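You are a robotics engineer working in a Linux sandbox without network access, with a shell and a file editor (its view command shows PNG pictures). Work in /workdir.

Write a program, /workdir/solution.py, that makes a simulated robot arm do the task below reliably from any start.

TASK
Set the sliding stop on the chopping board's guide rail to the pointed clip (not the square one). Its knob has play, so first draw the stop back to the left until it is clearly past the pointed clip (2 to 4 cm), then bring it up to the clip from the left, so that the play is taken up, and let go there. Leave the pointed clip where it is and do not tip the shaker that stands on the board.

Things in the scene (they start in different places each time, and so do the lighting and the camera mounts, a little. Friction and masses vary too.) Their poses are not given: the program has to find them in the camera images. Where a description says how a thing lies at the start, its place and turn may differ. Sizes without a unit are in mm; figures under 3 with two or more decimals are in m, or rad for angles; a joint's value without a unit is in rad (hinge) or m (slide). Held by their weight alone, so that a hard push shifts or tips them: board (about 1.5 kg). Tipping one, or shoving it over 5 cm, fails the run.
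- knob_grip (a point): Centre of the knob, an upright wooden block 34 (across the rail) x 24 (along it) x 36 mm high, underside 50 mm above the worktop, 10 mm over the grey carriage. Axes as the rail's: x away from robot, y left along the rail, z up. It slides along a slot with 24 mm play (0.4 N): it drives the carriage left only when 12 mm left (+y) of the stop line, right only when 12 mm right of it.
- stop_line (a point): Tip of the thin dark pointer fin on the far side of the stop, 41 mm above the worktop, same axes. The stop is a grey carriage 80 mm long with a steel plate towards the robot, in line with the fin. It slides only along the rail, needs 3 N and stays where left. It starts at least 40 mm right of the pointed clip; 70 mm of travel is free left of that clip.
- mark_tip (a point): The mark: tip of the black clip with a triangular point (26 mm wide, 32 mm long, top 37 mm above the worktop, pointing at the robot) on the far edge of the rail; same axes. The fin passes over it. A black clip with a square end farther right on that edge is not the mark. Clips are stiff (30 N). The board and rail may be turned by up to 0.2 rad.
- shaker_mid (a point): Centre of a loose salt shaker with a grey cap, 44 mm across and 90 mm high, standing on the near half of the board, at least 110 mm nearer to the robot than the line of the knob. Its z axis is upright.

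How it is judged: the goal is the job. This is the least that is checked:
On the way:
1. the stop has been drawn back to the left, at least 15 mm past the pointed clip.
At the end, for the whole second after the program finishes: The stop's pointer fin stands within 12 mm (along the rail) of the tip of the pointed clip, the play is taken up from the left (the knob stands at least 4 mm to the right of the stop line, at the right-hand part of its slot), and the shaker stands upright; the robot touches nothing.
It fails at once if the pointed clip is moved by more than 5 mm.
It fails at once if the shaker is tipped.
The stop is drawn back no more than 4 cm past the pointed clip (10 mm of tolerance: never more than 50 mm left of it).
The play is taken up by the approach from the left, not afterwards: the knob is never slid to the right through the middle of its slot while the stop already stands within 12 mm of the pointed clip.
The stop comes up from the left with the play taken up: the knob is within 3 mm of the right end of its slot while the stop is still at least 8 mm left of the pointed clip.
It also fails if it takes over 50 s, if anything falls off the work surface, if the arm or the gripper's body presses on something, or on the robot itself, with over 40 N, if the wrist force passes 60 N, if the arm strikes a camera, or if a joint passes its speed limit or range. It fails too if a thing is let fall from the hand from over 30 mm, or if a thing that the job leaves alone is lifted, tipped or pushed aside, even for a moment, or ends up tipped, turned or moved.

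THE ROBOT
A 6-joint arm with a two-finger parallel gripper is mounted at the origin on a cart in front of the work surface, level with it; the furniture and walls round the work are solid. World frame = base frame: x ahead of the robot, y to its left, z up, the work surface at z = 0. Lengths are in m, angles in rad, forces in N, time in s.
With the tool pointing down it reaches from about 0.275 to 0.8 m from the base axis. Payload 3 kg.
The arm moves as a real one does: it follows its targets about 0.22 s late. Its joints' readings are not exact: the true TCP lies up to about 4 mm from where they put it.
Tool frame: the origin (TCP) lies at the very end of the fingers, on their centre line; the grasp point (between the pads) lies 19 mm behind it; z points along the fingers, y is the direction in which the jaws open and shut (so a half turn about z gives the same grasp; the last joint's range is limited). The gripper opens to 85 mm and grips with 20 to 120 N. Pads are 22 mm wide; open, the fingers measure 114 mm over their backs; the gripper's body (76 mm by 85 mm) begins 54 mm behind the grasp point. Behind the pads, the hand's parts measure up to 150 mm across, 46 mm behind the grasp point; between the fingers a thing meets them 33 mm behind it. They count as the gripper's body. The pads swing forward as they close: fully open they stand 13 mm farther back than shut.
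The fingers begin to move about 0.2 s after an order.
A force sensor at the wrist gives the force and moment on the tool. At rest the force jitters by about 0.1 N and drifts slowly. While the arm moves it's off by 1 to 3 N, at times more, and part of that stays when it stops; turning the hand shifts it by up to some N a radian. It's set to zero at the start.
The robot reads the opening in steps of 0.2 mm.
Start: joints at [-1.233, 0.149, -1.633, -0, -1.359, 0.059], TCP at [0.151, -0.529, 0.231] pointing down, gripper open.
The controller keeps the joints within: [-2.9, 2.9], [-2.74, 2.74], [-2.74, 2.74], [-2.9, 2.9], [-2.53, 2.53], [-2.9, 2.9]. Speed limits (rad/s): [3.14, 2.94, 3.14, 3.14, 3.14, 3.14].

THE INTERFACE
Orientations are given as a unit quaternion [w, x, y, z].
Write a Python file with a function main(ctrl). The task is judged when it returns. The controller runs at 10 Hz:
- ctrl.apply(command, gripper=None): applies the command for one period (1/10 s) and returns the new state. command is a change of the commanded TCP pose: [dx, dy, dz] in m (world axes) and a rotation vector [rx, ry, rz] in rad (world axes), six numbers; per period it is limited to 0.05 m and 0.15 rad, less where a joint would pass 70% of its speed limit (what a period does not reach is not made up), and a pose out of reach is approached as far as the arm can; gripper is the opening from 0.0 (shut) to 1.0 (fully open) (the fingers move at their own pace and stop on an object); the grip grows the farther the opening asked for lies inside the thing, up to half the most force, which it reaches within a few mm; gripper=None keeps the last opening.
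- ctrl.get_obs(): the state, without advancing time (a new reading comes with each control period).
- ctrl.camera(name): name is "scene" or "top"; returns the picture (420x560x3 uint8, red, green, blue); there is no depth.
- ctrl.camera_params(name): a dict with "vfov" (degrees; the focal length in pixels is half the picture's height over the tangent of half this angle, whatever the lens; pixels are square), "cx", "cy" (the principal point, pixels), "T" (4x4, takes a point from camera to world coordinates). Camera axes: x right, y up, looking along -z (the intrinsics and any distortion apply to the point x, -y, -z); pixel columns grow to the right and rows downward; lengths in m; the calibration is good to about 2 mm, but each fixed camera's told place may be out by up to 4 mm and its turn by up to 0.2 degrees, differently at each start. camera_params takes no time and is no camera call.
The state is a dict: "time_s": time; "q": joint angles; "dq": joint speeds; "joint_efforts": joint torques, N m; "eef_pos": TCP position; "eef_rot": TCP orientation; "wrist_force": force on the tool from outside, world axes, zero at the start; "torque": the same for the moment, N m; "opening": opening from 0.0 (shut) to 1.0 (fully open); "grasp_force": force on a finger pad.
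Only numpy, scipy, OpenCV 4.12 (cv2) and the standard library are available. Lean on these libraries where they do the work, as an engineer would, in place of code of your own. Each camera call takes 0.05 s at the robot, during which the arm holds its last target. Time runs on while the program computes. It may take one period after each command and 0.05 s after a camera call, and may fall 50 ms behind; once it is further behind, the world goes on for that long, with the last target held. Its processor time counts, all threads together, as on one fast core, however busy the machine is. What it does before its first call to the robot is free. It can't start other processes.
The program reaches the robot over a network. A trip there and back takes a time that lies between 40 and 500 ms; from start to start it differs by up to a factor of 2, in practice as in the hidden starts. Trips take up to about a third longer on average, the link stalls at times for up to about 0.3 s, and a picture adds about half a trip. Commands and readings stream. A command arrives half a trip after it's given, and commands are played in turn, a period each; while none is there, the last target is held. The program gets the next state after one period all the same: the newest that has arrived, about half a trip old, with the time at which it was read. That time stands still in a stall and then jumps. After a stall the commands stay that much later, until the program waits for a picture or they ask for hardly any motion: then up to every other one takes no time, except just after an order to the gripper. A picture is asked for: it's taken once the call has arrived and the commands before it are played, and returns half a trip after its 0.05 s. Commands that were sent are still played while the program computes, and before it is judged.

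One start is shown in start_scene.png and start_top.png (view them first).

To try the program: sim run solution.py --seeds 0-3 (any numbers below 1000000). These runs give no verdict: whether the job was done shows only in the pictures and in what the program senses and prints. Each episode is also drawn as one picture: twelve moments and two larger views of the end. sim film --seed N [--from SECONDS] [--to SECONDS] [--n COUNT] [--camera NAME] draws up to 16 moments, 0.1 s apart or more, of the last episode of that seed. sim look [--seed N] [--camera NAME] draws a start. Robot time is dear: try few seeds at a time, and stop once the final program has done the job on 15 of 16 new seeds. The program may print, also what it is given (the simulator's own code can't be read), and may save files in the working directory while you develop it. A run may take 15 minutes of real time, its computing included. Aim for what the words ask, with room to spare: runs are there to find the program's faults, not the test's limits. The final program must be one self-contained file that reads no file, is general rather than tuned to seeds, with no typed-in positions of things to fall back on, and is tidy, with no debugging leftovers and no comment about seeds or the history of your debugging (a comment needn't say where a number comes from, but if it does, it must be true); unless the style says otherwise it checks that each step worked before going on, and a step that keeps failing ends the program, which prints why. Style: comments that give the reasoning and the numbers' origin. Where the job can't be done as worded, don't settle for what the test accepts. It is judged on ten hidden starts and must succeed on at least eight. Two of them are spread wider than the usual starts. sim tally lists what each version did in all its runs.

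View /workdir/start_scene.png

View /workdir/start_top.png

```bash
cd /workdir; ls -la; sim --help; sim run --help; sim look --help; sim film --help; python3 -c "import cv2,scipy;print(cv2.__version__)"; nproc
```

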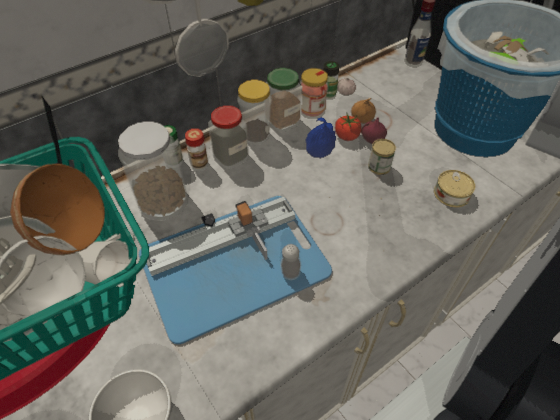

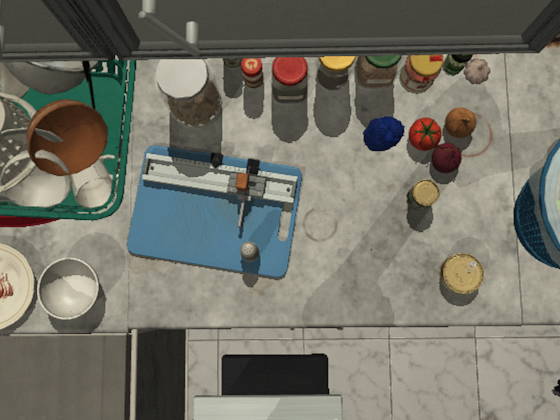

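```text
total 708
drwxr-xr-x  3 agent agent   4096 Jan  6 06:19 .
drwxr-xr-x 23 root  root    4096 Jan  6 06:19 ..
drwxr-xr-x  2 agent agent   4096 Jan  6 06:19 pics
-rw-r--r--  1 agent agent 340640 Jan  1  1970 start_scene.png
-rw-r--r--  1 agent agent 364947 Jan  1  1970 start_top.png
usage: sim [-h] {run,look,film,tally} ...

positional arguments:
  {run,look,film,tally}

options:
  -h, --help            show this help message and exit
usage: sim run [-h] [--seeds SEEDS] [--film] program

positional arguments:
  program

options:
  -h, --help     show this help message and exit
  --seeds SEEDS
  --film
usage: sim look [-h] [--seed SEED] [--camera CAMERA]

options:
  -h, --help       show this help message and exit
  --seed SEED
  --camera CAMERA
usage: sim film [-h] [--seed SEED] [--from START] [--to STOP] [--n N]
                [--camera CAMERA]

options:
  -h, --help       show this help message and exit
  --seed SEED
  --from START
  --to STOP
  --n N
  --camera CAMERA
4.12.0
4
```

```bash
cd /workdir; python3 -c "
import cv2
a=cv2.imread('start_top.png')[130:290,115:315];b=cv2.imread('start_scene.png')[180:340,135:335]
cv2.imwrite('z.png',cv2.resize(cv2.vconcat([a,b]),None,fx=5,fy=5,interpolation=cv2.INTER_CUBIC))"; time sim look --seed 1; sim look --seed 1 --camera top; ls pics
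```

View /workdir/z.png

```text
picture: /workdir/pics/look_1.png
picture: /workdir/pics/look_2.png
look_1.png
look_2.png

real	0m41.550s
user	0m0.339s
sys	0m0.315s
```

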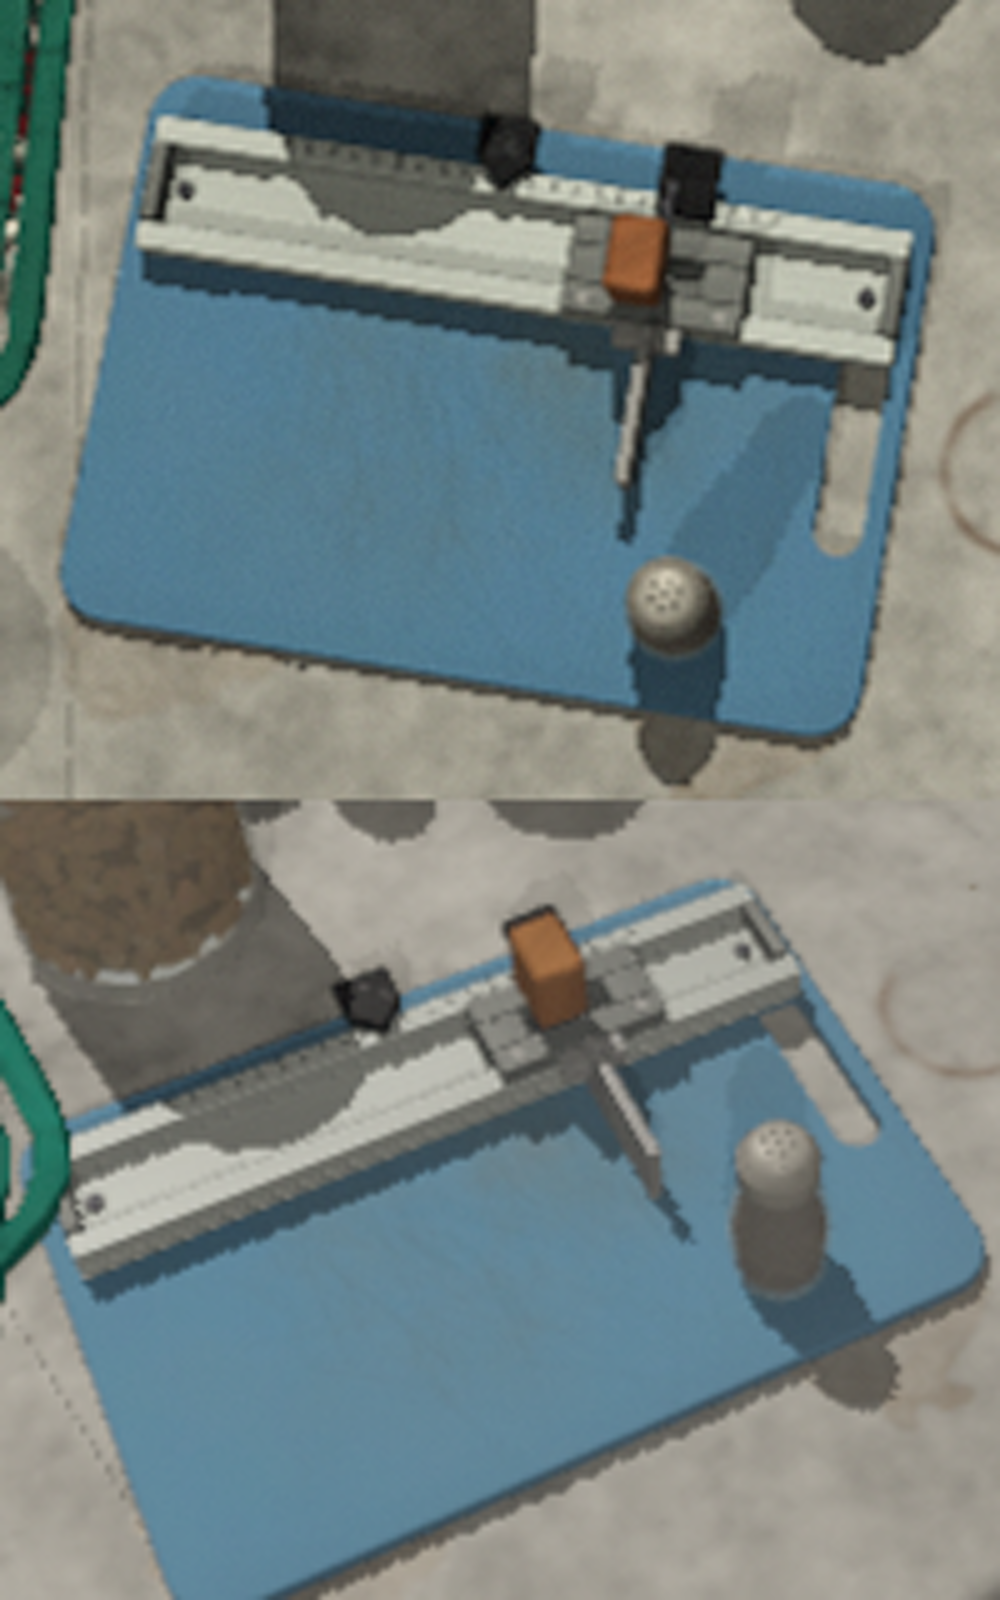

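```bash
cd /workdir; mkdir -p data; cat > cap.py <<'E'
import numpy as np, pickle, time, os
def main(ctrl):
    d={}
    for n in ("top","scene"):
        d[n]=ctrl.camera(n); d[n+"_p"]=ctrl.camera_params(n)
    d["top2"]=ctrl.camera("top")
    d["obs"]=ctrl.get_obs()
    name="data/c_%d.pkl"%(time.time()*1000)
    pickle.dump(d,open("/workdir/"+name,"wb"))
    print(name,d["top_p"],d["scene_p"],d["obs"])
E
time sim run cap.py --seeds 0-11; ls data pics
```

View /workdir/pics/look_1.png

```text
seed 0: ran (1.79 s)
  peaks (forces smoothed over 0.04 s; joint_speed as a share of its limit): {'wrist_N': 0.02, 'joint_speed': 0.0}
  printed:
    data/c_1799216461760.pkl {'vfov': 36.49833289246958, 'cx': 273.9512590976128, 'cy': 202.86017576323394, 'T': array([[ 0.00403861,  0.98744656, -0.15790182,  0.35436532],
           [-0.99998914,  0.00435515,  0.00165869, -0.01622537],
           [ 0.00232555,  0.15789341,  0.98745342,  1.38663916],
           [ 0.        ,  0.        ,  0.        ,  1.        ]])} {'vfov': 49.48168233051767, 'cx': 276.81536302827806, 'cy': 205.29230271550992, 'T': array([[-0.67065842,  0.56597864, -0.47946373,  0.07637221],
           [-0.74155509, -0.52700167,  0.41516899,  0.34533166],
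           [-0.01770141,  0.63398535,  0.77314244,  0.81976484],
           [ 0.        ,  0.        ,  0.        ,  1.        ]])} {'time_s': 0.4583, 'q': array([-1.23311746e+00,  1.49599167e-01, -1.63353012e+00,  7.96123499e-05,
           -1.35950705e+00,  5.88997688e-02]), 'dq': array([ 4.85197438e-04,  5.15552979e-04, -1.63736520e-04,  2.01677949e-03,
           -1.10956174e-03,  7.20403210e-05]), 'joint_efforts': array([-8.77590401e-03, -3.90345021e+01,  2.01539355e+01, -7.26567341e-01,
            3.30498431e-02,  1.61515404e-02]), 'eef_pos': array([ 0.15130868, -0.52852399,  0.23076069]), 'eef_rot': array([-3.21475546e-04,  7.98487836e-01, -6.02010716e-01, -4.12896298e-04]), 'wrist_force': array([ 0.01210528, -0.08746731,  0.01753152]), 'torque': array([-0.00751347,  0.00034425, -0.00361051]), 'grasp_force': 0.0, 'opening': 0.9997189695550351}
seed 1: ran (1.74 s)
  peaks (forces smoothed over 0.04 s; joint_speed as a share of its limit): {'wrist_N': 0.02, 'joint_speed': 0.0}
  printed:
    data/c_1799216458357.pkl {'vfov': 36.49833289246958, 'cx': 273.9512590976128, 'cy': 202.86017576323394, 'T': array([[-0.01922561,  0.99087579, -0.13339996,  0.35661511],
           [-0.99980054, -0.01833164,  0.00792653, -0.02767093],
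           [ 0.00540876,  0.13352574,  0.99103059,  1.3837434 ],
           [ 0.        ,  0.        ,  0.        ,  1.        ]])} {'vfov': 49.48168233051767, 'cx': 276.81536302827806, 'cy': 205.29230271550992, 'T': array([[-0.62558729,  0.59933357, -0.4994395 ,  0.09167808],
           [-0.78014438, -0.48379375,  0.39663378,  0.36313231],
           [-0.00390977,  0.63776397,  0.77022194,  0.82434941],
           [ 0.        ,  0.        ,  0.        ,  1.        ]])} {'time_s': 0.4083, 'q': array([-1.23309028e+00,  1.49610364e-01, -1.63353153e+00,  9.01217039e-05,
           -1.35950507e+00,  5.89256287e-02]), 'dq': array([-0.00110002, -0.00106349, -0.00051508,  0.00252614,  0.00152175,
            0.00057177]), 'joint_efforts': array([-2.93336247e-02, -3.85958539e+01,  2.01023055e+01, -6.66189374e-01,
           -8.99254672e-03,  3.33731407e-02]), 'eef_pos': array([ 0.15132591, -0.52851816,  0.23075333]), 'eef_rot': array([-3.28686284e-04,  7.98487566e-01, -6.02011069e-01, -4.14485006e-04]), 'wrist_force': array([-0.00610227,  0.00158043,  0.01415553]), 'torque': array([-0.00101541, -0.00021223,  0.00048867]), 'grasp_force': 0.0, 'opening': 0.9997189695550351}
seed 2: ran (1.64 s)
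  peaks (forces smoothed over 0.04 s; joint_speed as a share of its limit): {'wrist_N': 0.02, 'joint_speed': 0.0}
  printed:
    data/c_1799216463666.pkl {'vfov': 36.49833289246958, 'cx': 273.9512590976128, 'cy': 202.86017576323394, 'T': array([[-0.02882218,  0.98784424, -0.15275156,  0.34113375],
           [-0.99956153, -0.02952011, -0.0023026 , -0.03423904],
           [-0.00678385,  0.15261822,  0.98826194,  1.41037787],
           [ 0.        ,  0.        ,  0.        ,  1.        ]])} {'vfov': 49.48168233051767, 'cx': 276.81536302827806, 'cy': 205.29230271550992, 'T': array([[-6.38254099e-01,  5.95568707e-01, -4.87780299e-01,
             7.23481428e-02],
           [-7.69825523e-01, -4.93279507e-01,  4.05023446e-01,
             3.43420234e-01],
           [ 6.07264346e-04,  6.34013598e-01,  7.73321659e-01,
             8.30339944e-01],
           [ 0.00000000e+00,  0.00000000e+00,  0.00000000e+00,
             1.00000000e+00]])} {'time_s': 0.325, 'q': array([-1.23309938e+00,  1.49596855e-01, -1.63353919e+00,  8.77532367e-05,
           -1.35947648e+00,  5.88895478e-02]), 'dq': array([ 0.00041844,  0.00031738,  0.00147765,  0.00141109, -0.00036283,
            0.00010443]), 'joint_efforts': array([-3.96089788e-03, -3.77768787e+01,  2.01345442e+01, -6.94461283e-01,
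           -4.34285425e-02, -4.37433753e-02]), 'eef_pos': array([ 0.15132259, -0.52852599,  0.23075708]), 'eef_rot': array([-3.18195775e-04,  7.98495844e-01, -6.02000104e-01, -4.00787295e-04]), 'wrist_force': array([0.05494265, 0.09685985, 0.00930717]), 'torque': array([ 0.00455847,  0.00288181, -0.00058697]), 'grasp_force': 0.0, 'opening': 0.9997189695550351}
seed 3: ran (1.63 s)
  peaks (forces smoothed over 0.04 s; joint_speed as a share of its limit): {'wrist_N': 0.02, 'joint_speed': 0.0}
  printed:
    data/c_1799216460627.pkl {'vfov': 36.49833289246958, 'cx': 273.9512590976128, 'cy': 202.86017576323394, 'T': array([[-0.01247139,  0.98997446, -0.14069483,  0.35661678],
           [-0.99990662, -0.01313343, -0.0037779 , -0.03478967],
           [-0.00558783,  0.14063458,  0.9900458 ,  1.40571669],
           [ 0.        ,  0.        ,  0.        ,  1.        ]])} {'vfov': 49.48168233051767, 'cx': 276.81536302827806, 'cy': 205.29230271550992, 'T': array([[-0.61441638,  0.61776588, -0.49077269,  0.08125036],
           [-0.78883415, -0.46895296,  0.39727045,  0.35464468],
           [ 0.01527083,  0.63122773,  0.7754472 ,  0.83445917],
           [ 0.        ,  0.        ,  0.        ,  1.        ]])} {'time_s': 0.3167, 'q': array([-1.23307059e+00,  1.49617722e-01, -1.63353387e+00,  8.23721975e-05,
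           -1.35948543e+00,  5.88851640e-02]), 'dq': array([ 0.00095128,  0.0008772 , -0.00110136,  0.00230975, -0.00192165,
           -0.0003147 ]), 'joint_efforts': array([-1.03383378e-02, -3.77388475e+01,  2.01625152e+01, -7.06860372e-01,
            9.37019713e-03,  6.96477436e-02]), 'eef_pos': array([ 0.15133569, -0.52852066,  0.23074852]), 'eef_rot': array([-3.22782818e-04,  7.98506165e-01, -6.01986404e-01, -4.12441197e-04]), 'wrist_force': array([-0.1349435 ,  0.06120863, -0.01022298]), 'torque': array([-0.0036341 , -0.00703782,  0.00957912]), 'grasp_force': 0.0, 'opening': 0.9997189695550351}
seed 4: ran (1.67 s)
  peaks (forces smoothed over 0.04 s; joint_speed as a share of its limit): {'wrist_N': 0.02, 'joint_speed': 0.0}
  printed:
    data/c_1799216468612.pkl {'vfov': 36.49833289246958, 'cx': 273.9512590976128, 'cy': 202.86017576323394, 'T': array([[-0.03131939,  0.98667463, -0.15966297,  0.35839504],
           [-0.99950085, -0.03025507,  0.00909318, -0.02917383],
           [ 0.0041414 ,  0.15986807,  0.9871297 ,  1.38121527],
           [ 0.        ,  0.        ,  0.        ,  1.        ]])} {'vfov': 49.48168233051767, 'cx': 276.81536302827806, 'cy': 205.29230271550992, 'T': array([[-0.64459946,  0.5952309 , -0.47978299,  0.08795222],
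           [-0.76450567, -0.49795048,  0.40936097,  0.36606053],
           [ 0.00475613,  0.63067067,  0.776036  ,  0.84421488],
           [ 0.        ,  0.        ,  0.        ,  1.        ]])} {'time_s': 0.35, 'q': array([-1.23309345e+00,  1.49615922e-01, -1.63352958e+00,  7.91339634e-05,
           -1.35952108e+00,  5.89123538e-02]), 'dq': array([-0.00018031, -0.00041525,  0.00035544, -0.00053191,  0.00179672,
            0.00091611]), 'joint_efforts': array([-2.74963750e-02, -3.80013894e+01,  2.01790734e+01, -7.26264567e-01,
            1.22524277e-02, -1.56177549e-02]), 'eef_pos': array([ 0.15131954, -0.52851558,  0.23075179]), 'eef_rot': array([-3.29651672e-04,  7.98491300e-01, -6.02006108e-01, -4.25624165e-04]), 'wrist_force': array([-0.08588771,  0.03697152,  0.02443571]), 'torque': array([ 0.00785806, -0.00041852,  0.00528561]), 'grasp_force': 0.0, 'opening': 0.9997189695550351}
seed 5: ran (1.65 s)
  peaks (forces smoothed over 0.04 s; joint_speed as a share of its limit): {'wrist_N': 0.02, 'joint_speed': 0.0}
  printed:
    data/c_1799216472228.pkl {'vfov': 36.49833289246958, 'cx': 273.9512590976128, 'cy': 202.86017576323394, 'T': array([[-1.83419063e-02,  9.86156771e-01, -1.64798051e-01,
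             3.32185835e-01],
           [-9.99831319e-01, -1.79340240e-02,  3.96274853e-03,
            -2.86269335e-02],
           [ 9.52399086e-04,  1.64842938e-01,  9.86319370e-01,
             1.41063584e+00],
           [ 0.00000000e+00,  0.00000000e+00,  0.00000000e+00,
             1.00000000e+00]])} {'vfov': 49.48168233051767, 'cx': 276.81536302827806, 'cy': 205.29230271550992, 'T': array([[-0.63216834,  0.57753972, -0.51653757,  0.08232056],
           [-0.77478475, -0.47846395,  0.41325639,  0.37172718],
           [-0.00847262,  0.66145303,  0.74993873,  0.8218639 ],
           [ 0.        ,  0.        ,  0.        ,  1.        ]])} {'time_s': 0.3333, 'q': array([-1.23310539e+00,  1.49600747e-01, -1.63353451e+00,  8.00046769e-05,
           -1.35949380e+00,  5.88703347e-02]), 'dq': array([-0.0016687 ,  0.00036202, -0.00068213, -0.00080572,  0.0008925 ,
            0.0007472 ]), 'joint_efforts': array([-5.62871528e-03, -3.79001971e+01,  2.01500822e+01, -6.91344515e-01,
            2.70895130e-02,  2.56616137e-02]), 'eef_pos': array([ 0.15131593, -0.52852426,  0.23075764]), 'eef_rot': array([-3.19623778e-04,  7.98500304e-01, -6.01994182e-01, -4.09759083e-04]), 'wrist_force': array([-1.96351196e-02, -7.82595343e-02, -2.63954433e-05]), 'torque': array([-0.00040618,  0.00166479, -0.00771734]), 'grasp_force': 0.0, 'opening': 0.9997189695550351}
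seed 6: ran (1.74 s)
  peaks (forces smoothed over 0.04 s; joint_speed as a share of its limit): {'wrist_N': 0.02, 'joint_speed': 0.0}
  printed:
    data/c_1799216473828.pkl {'vfov': 36.49833289246958, 'cx': 273.9512590976128, 'cy': 202.86017576323394, 'T': array([[ 0.02290175,  0.98850575, -0.14943862,  0.34085027],
           [-0.99973496,  0.02229297, -0.00574784, -0.04784984],
           [-0.00235034,  0.14953065,  0.9887543 ,  1.41010335],
           [ 0.        ,  0.        ,  0.        ,  1.        ]])} {'vfov': 49.48168233051767, 'cx': 276.81536302827806, 'cy': 205.29230271550992, 'T': array([[-0.66054675,  0.57161428, -0.48675981,  0.09362773],
           [-0.75064729, -0.51523242,  0.41359908,  0.37151997],
           [-0.0143753 ,  0.63858646,  0.76941581,  0.84539835],
           [ 0.        ,  0.        ,  0.        ,  1.        ]])} {'time_s': 0.4083, 'q': array([-1.23308299e+00,  1.49601730e-01, -1.63352146e+00,  8.50301436e-05,
           -1.35950184e+00,  5.88875306e-02]), 'dq': array([ 5.12032129e-04,  2.37458282e-05, -2.68004400e-04,  1.93196723e-03,
           -3.10637582e-04, -9.36517636e-04]), 'joint_efforts': array([-3.59207870e-02, -3.86168395e+01,  2.01293398e+01, -6.32384038e-01,
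           -2.20125422e-02, -3.81865342e-02]), 'eef_pos': array([ 0.1513302 , -0.52852307,  0.23076328]), 'eef_rot': array([-3.20546524e-04,  7.98501554e-01, -6.01992524e-01, -4.06729608e-04]), 'wrist_force': array([-0.02582932, -0.0336267 , -0.02098225]), 'torque': array([-0.00205163,  0.00063167,  0.00868493]), 'grasp_force': 0.0, 'opening': 0.9997189695550351}
seed 7: ran (1.73 s)
  peaks (forces smoothed over 0.04 s; joint_speed as a share of its limit): {'wrist_N': 0.02, 'joint_speed': 0.0}
  printed:
    data/c_1799216477368.pkl {'vfov': 36.49833289246958, 'cx': 273.9512590976128, 'cy': 202.86017576323394, 'T': array([[-0.0165166 ,  0.99014064, -0.13909969,  0.35843789],
           [-0.99954631, -0.01284638,  0.02724218, -0.01768832],
           [ 0.02518666,  0.13948653,  0.9899036 ,  1.37994674],
           [ 0.        ,  0.        ,  0.        ,  1.        ]])} {'vfov': 49.48168233051767, 'cx': 276.81536302827806, 'cy': 205.29230271550992, 'T': array([[-0.6337353 ,  0.57219977, -0.52054491,  0.06297703],
           [-0.77349606, -0.4766903 ,  0.4176963 ,  0.35034878],
           [-0.00913298,  0.66734833,  0.74468973,  0.81797664],
           [ 0.        ,  0.        ,  0.        ,  1.        ]])} {'time_s': 0.4, 'q': array([-1.23309644e+00,  1.49595486e-01, -1.63354965e+00,  6.78225684e-05,
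           -1.35952166e+00,  5.89277356e-02]), 'dq': array([ 5.19165542e-05,  2.93902115e-04,  9.95380203e-04, -3.12083886e-04,
           -7.51206099e-04, -1.06828725e-03]), 'joint_efforts': array([ 2.92560784e-03, -3.84458705e+01,  2.01489403e+01, -6.69922122e-01,
            2.58428419e-02, -5.13725832e-02]), 'eef_pos': array([ 0.15131214, -0.5285101 ,  0.23075367]), 'eef_rot': array([-3.25107657e-04,  7.98486484e-01, -6.02012496e-01, -4.28782403e-04]), 'wrist_force': array([ 0.06385699, -0.03595596, -0.07392388]), 'torque': array([-0.00170211,  0.00078485,  0.0020759 ]), 'grasp_force': 0.0, 'opening': 0.9997189695550351}
seed 8: ran (1.64 s)
  peaks (forces smoothed over 0.04 s; joint_speed as a share of its limit): {'wrist_N': 0.02, 'joint_speed': 0.0}
  printed:
    data/c_1799216481858.pkl {'vfov': 36.49833289246958, 'cx': 273.9512590976128, 'cy': 202.86017576323394, 'T': array([[-0.02800054,  0.98532555, -0.16837316,  0.33110169],
           [-0.999561  , -0.02596733,  0.01426579, -0.0212194 ],
           [ 0.00968424,  0.1686987 ,  0.98562009,  1.40052879],
           [ 0.        ,  0.        ,  0.        ,  1.        ]])} {'vfov': 49.48168233051767, 'cx': 276.81536302827806, 'cy': 205.29230271550992, 'T': array([[-0.60680102,  0.60101033, -0.52017219,  0.06034968],
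           [-0.79479182, -0.45061197,  0.40651545,  0.36359669],
           [ 0.00992417,  0.6601026 ,  0.75110989,  0.84125796],
           [ 0.        ,  0.        ,  0.        ,  1.        ]])} {'time_s': 0.325, 'q': array([-1.23309690e+00,  1.49606130e-01, -1.63354905e+00,  8.61822382e-05,
           -1.35952958e+00,  5.88921761e-02]), 'dq': array([ 4.06804223e-04, -1.63037538e-04,  4.37252257e-04, -5.39885152e-05,
            5.32873043e-04, -5.92716297e-05]), 'joint_efforts': array([ 1.09720579e-02, -3.77797337e+01,  2.01789690e+01, -6.36299121e-01,
            3.67848904e-03, -4.02129335e-02]), 'eef_pos': array([ 0.1513163 , -0.52850543,  0.23074723]), 'eef_rot': array([-3.37558856e-04,  7.98495885e-01, -6.02000018e-01, -4.31277019e-04]), 'wrist_force': array([ 0.02958395, -0.01290138, -0.13568249]), 'torque': array([ 0.00610321, -0.00866941,  0.00132773]), 'grasp_force': 0.0, 'opening': 0.9997189695550351}
seed 9: ran (1.71 s)
  peaks (forces smoothed over 0.04 s; joint_speed as a share of its limit): {'wrist_N': 0.02, 'joint_speed': 0.0}
  printed:
    data/c_1799216485250.pkl {'vfov': 36.49833289246958, 'cx': 273.9512590976128, 'cy': 202.86017576323394, 'T': array([[ 0.01091121,  0.98577631, -0.16770813,  0.32852103],
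           [-0.99986795,  0.00873591, -0.01370309, -0.03453314],
           [-0.0120431 ,  0.1678355 ,  0.98574145,  1.40660957],
           [ 0.        ,  0.        ,  0.        ,  1.        ]])} {'vfov': 49.48168233051767, 'cx': 276.81536302827806, 'cy': 205.29230271550992, 'T': array([[-0.68607327,  0.54343095, -0.48372127,  0.07413326],
           [-0.72751342, -0.51725875,  0.45074118,  0.37642163],
           [-0.00526235,  0.66115519,  0.75023071,  0.82128683],
           [ 0.        ,  0.        ,  0.        ,  1.        ]])} {'time_s': 0.3833, 'q': array([-1.23308299e+00,  1.49617778e-01, -1.63356048e+00,  8.40714743e-05,
           -1.35952326e+00,  5.89098081e-02]), 'dq': array([ 4.98765383e-04, -4.08666252e-04, -1.92354377e-04,  1.80671906e-03,
            1.71250635e-05,  6.99625604e-04]), 'joint_efforts': array([-2.17493470e-02, -3.83339521e+01,  2.01493436e+01, -7.11930504e-01,
            2.93536511e-02,  2.20244964e-02]), 'eef_pos': array([ 0.15132189, -0.52850031,  0.23073531]), 'eef_rot': array([-3.41336119e-04,  7.98494892e-01, -6.02001328e-01, -4.38832608e-04]), 'wrist_force': array([-0.07769521, -0.05382766, -0.01909454]), 'torque': array([-0.00077823,  0.01225688, -0.00854994]), 'grasp_force': 0.0, 'opening': 0.9997189695550351}
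seed 10: ran (1.73 s)
  peaks (forces smoothed over 0.04 s; joint_speed as a share of its limit): {'wrist_N': 0.02, 'joint_speed': 0.0}
  printed:
    data/c_1799216484858.pkl {'vfov': 36.49833289246958, 'cx': 273.9512590976128, 'cy': 202.86017576323394, 'T': array([[-0.02868086,  0.98814617, -0.150813  ,  0.34464601],
           [-0.99952502, -0.02664878,  0.01547841, -0.0311572 ],
           [ 0.01127595,  0.1511853 ,  0.98844113,  1.4137011 ],
           [ 0.        ,  0.        ,  0.        ,  1.        ]])} {'vfov': 49.48168233051767, 'cx': 276.81536302827806, 'cy': 205.29230271550992, 'T': array([[-0.60859314,  0.60663226, -0.5114799 ,  0.0632345 ],
           [-0.79329028, -0.45098248,  0.40902975,  0.36467314],
           [ 0.01746217,  0.65468473,  0.75570032,  0.81917784],
           [ 0.        ,  0.        ,  0.        ,  1.        ]])} {'time_s': 0.4, 'q': array([-1.23313163e+00,  1.49609026e-01, -1.63354948e+00,  6.79921689e-05,
           -1.35951555e+00,  5.89028104e-02]), 'dq': array([ 0.00300162,  0.00223622, -0.00104652, -0.0005968 , -0.00110955,
            0.00105618]), 'joint_efforts': array([-4.15570377e-02, -3.84942923e+01,  2.01870256e+01, -6.91265772e-01,
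            1.88364266e-02,  7.53021578e-02]), 'eef_pos': array([ 0.15129403, -0.52851664,  0.23074632]), 'eef_rot': array([-3.27197360e-04,  7.98483384e-01, -6.02016605e-01, -4.31744327e-04]), 'wrist_force': array([-0.01469847,  0.01866542, -0.07391702]), 'torque': array([ 0.00278224, -0.00287413,  0.00249536]), 'grasp_force': 0.0, 'opening': 0.9997189695550351}
seed 11: ran (1.64 s)
  peaks (forces smoothed over 0.04 s; joint_speed as a share of its limit): {'wrist_N': 0.02, 'joint_speed': 0.0}
  printed:
    data/c_1799216487743.pkl {'vfov': 36.49833289246958, 'cx': 273.9512590976128, 'cy': 202.86017576323394, 'T': array([[ 9.50011339e-03,  9.84455057e-01, -1.75379555e-01,
             3.34194507e-01],
           [-9.99954629e-01,  9.47530275e-03, -9.78863502e-04,
            -3.00642617e-02],
           [ 6.98127253e-04,  1.75380897e-01,  9.84500408e-01,
             1.38085540e+00],
           [ 0.00000000e+00,  0.00000000e+00,  0.00000000e+00,
             1.00000000e+00]])} {'vfov': 49.48168233051767, 'cx': 276.81536302827806, 'cy': 205.29230271550992, 'T': array([[-0.6120531 ,  0.61788943, -0.49356221,  0.06404012],
           [-0.79067097, -0.46614831,  0.39691959,  0.36853459],
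           [ 0.01517923,  0.63318118,  0.77385476,  0.84220788],
           [ 0.        ,  0.        ,  0.        ,  1.        ]])} {'time_s': 0.325, 'q': array([-1.23311233e+00,  1.49593000e-01, -1.63353129e+00,  7.53374140e-05,
           -1.35949725e+00,  5.88945970e-02]), 'dq': array([-0.00022484,  0.00157146,  0.00041737,  0.00069063, -0.00056255,
           -0.00159559]), 'joint_efforts': array([-2.32226988e-02, -3.78139964e+01,  2.02021350e+01, -6.37215621e-01,
            9.64085959e-03, -6.05000006e-02]), 'eef_pos': array([ 0.15131113, -0.52852648,  0.23076371]), 'eef_rot': array([-3.15637416e-04,  7.98491210e-01, -6.02006248e-01, -4.07894455e-04]), 'wrist_force': array([-0.02243862, -0.00159423,  0.04050916]), 'torque': array([ 0.00729911, -0.00472873, -0.00303163]), 'grasp_force': 0.0, 'opening': 0.9997189695550351}
12 run
data:
c_1799216458357.pkl
c_1799216460627.pkl
c_1799216461760.pkl
c_1799216463666.pkl
c_1799216468612.pkl
c_1799216472228.pkl
c_1799216473828.pkl
c_1799216477368.pkl
c_1799216481858.pkl
c_1799216484858.pkl
c_1799216485250.pkl
c_1799216487743.pkl

pics:
look_1.png
look_2.png

real	0m44.337s
user	0m0.050s
sys	0m0.016s
```

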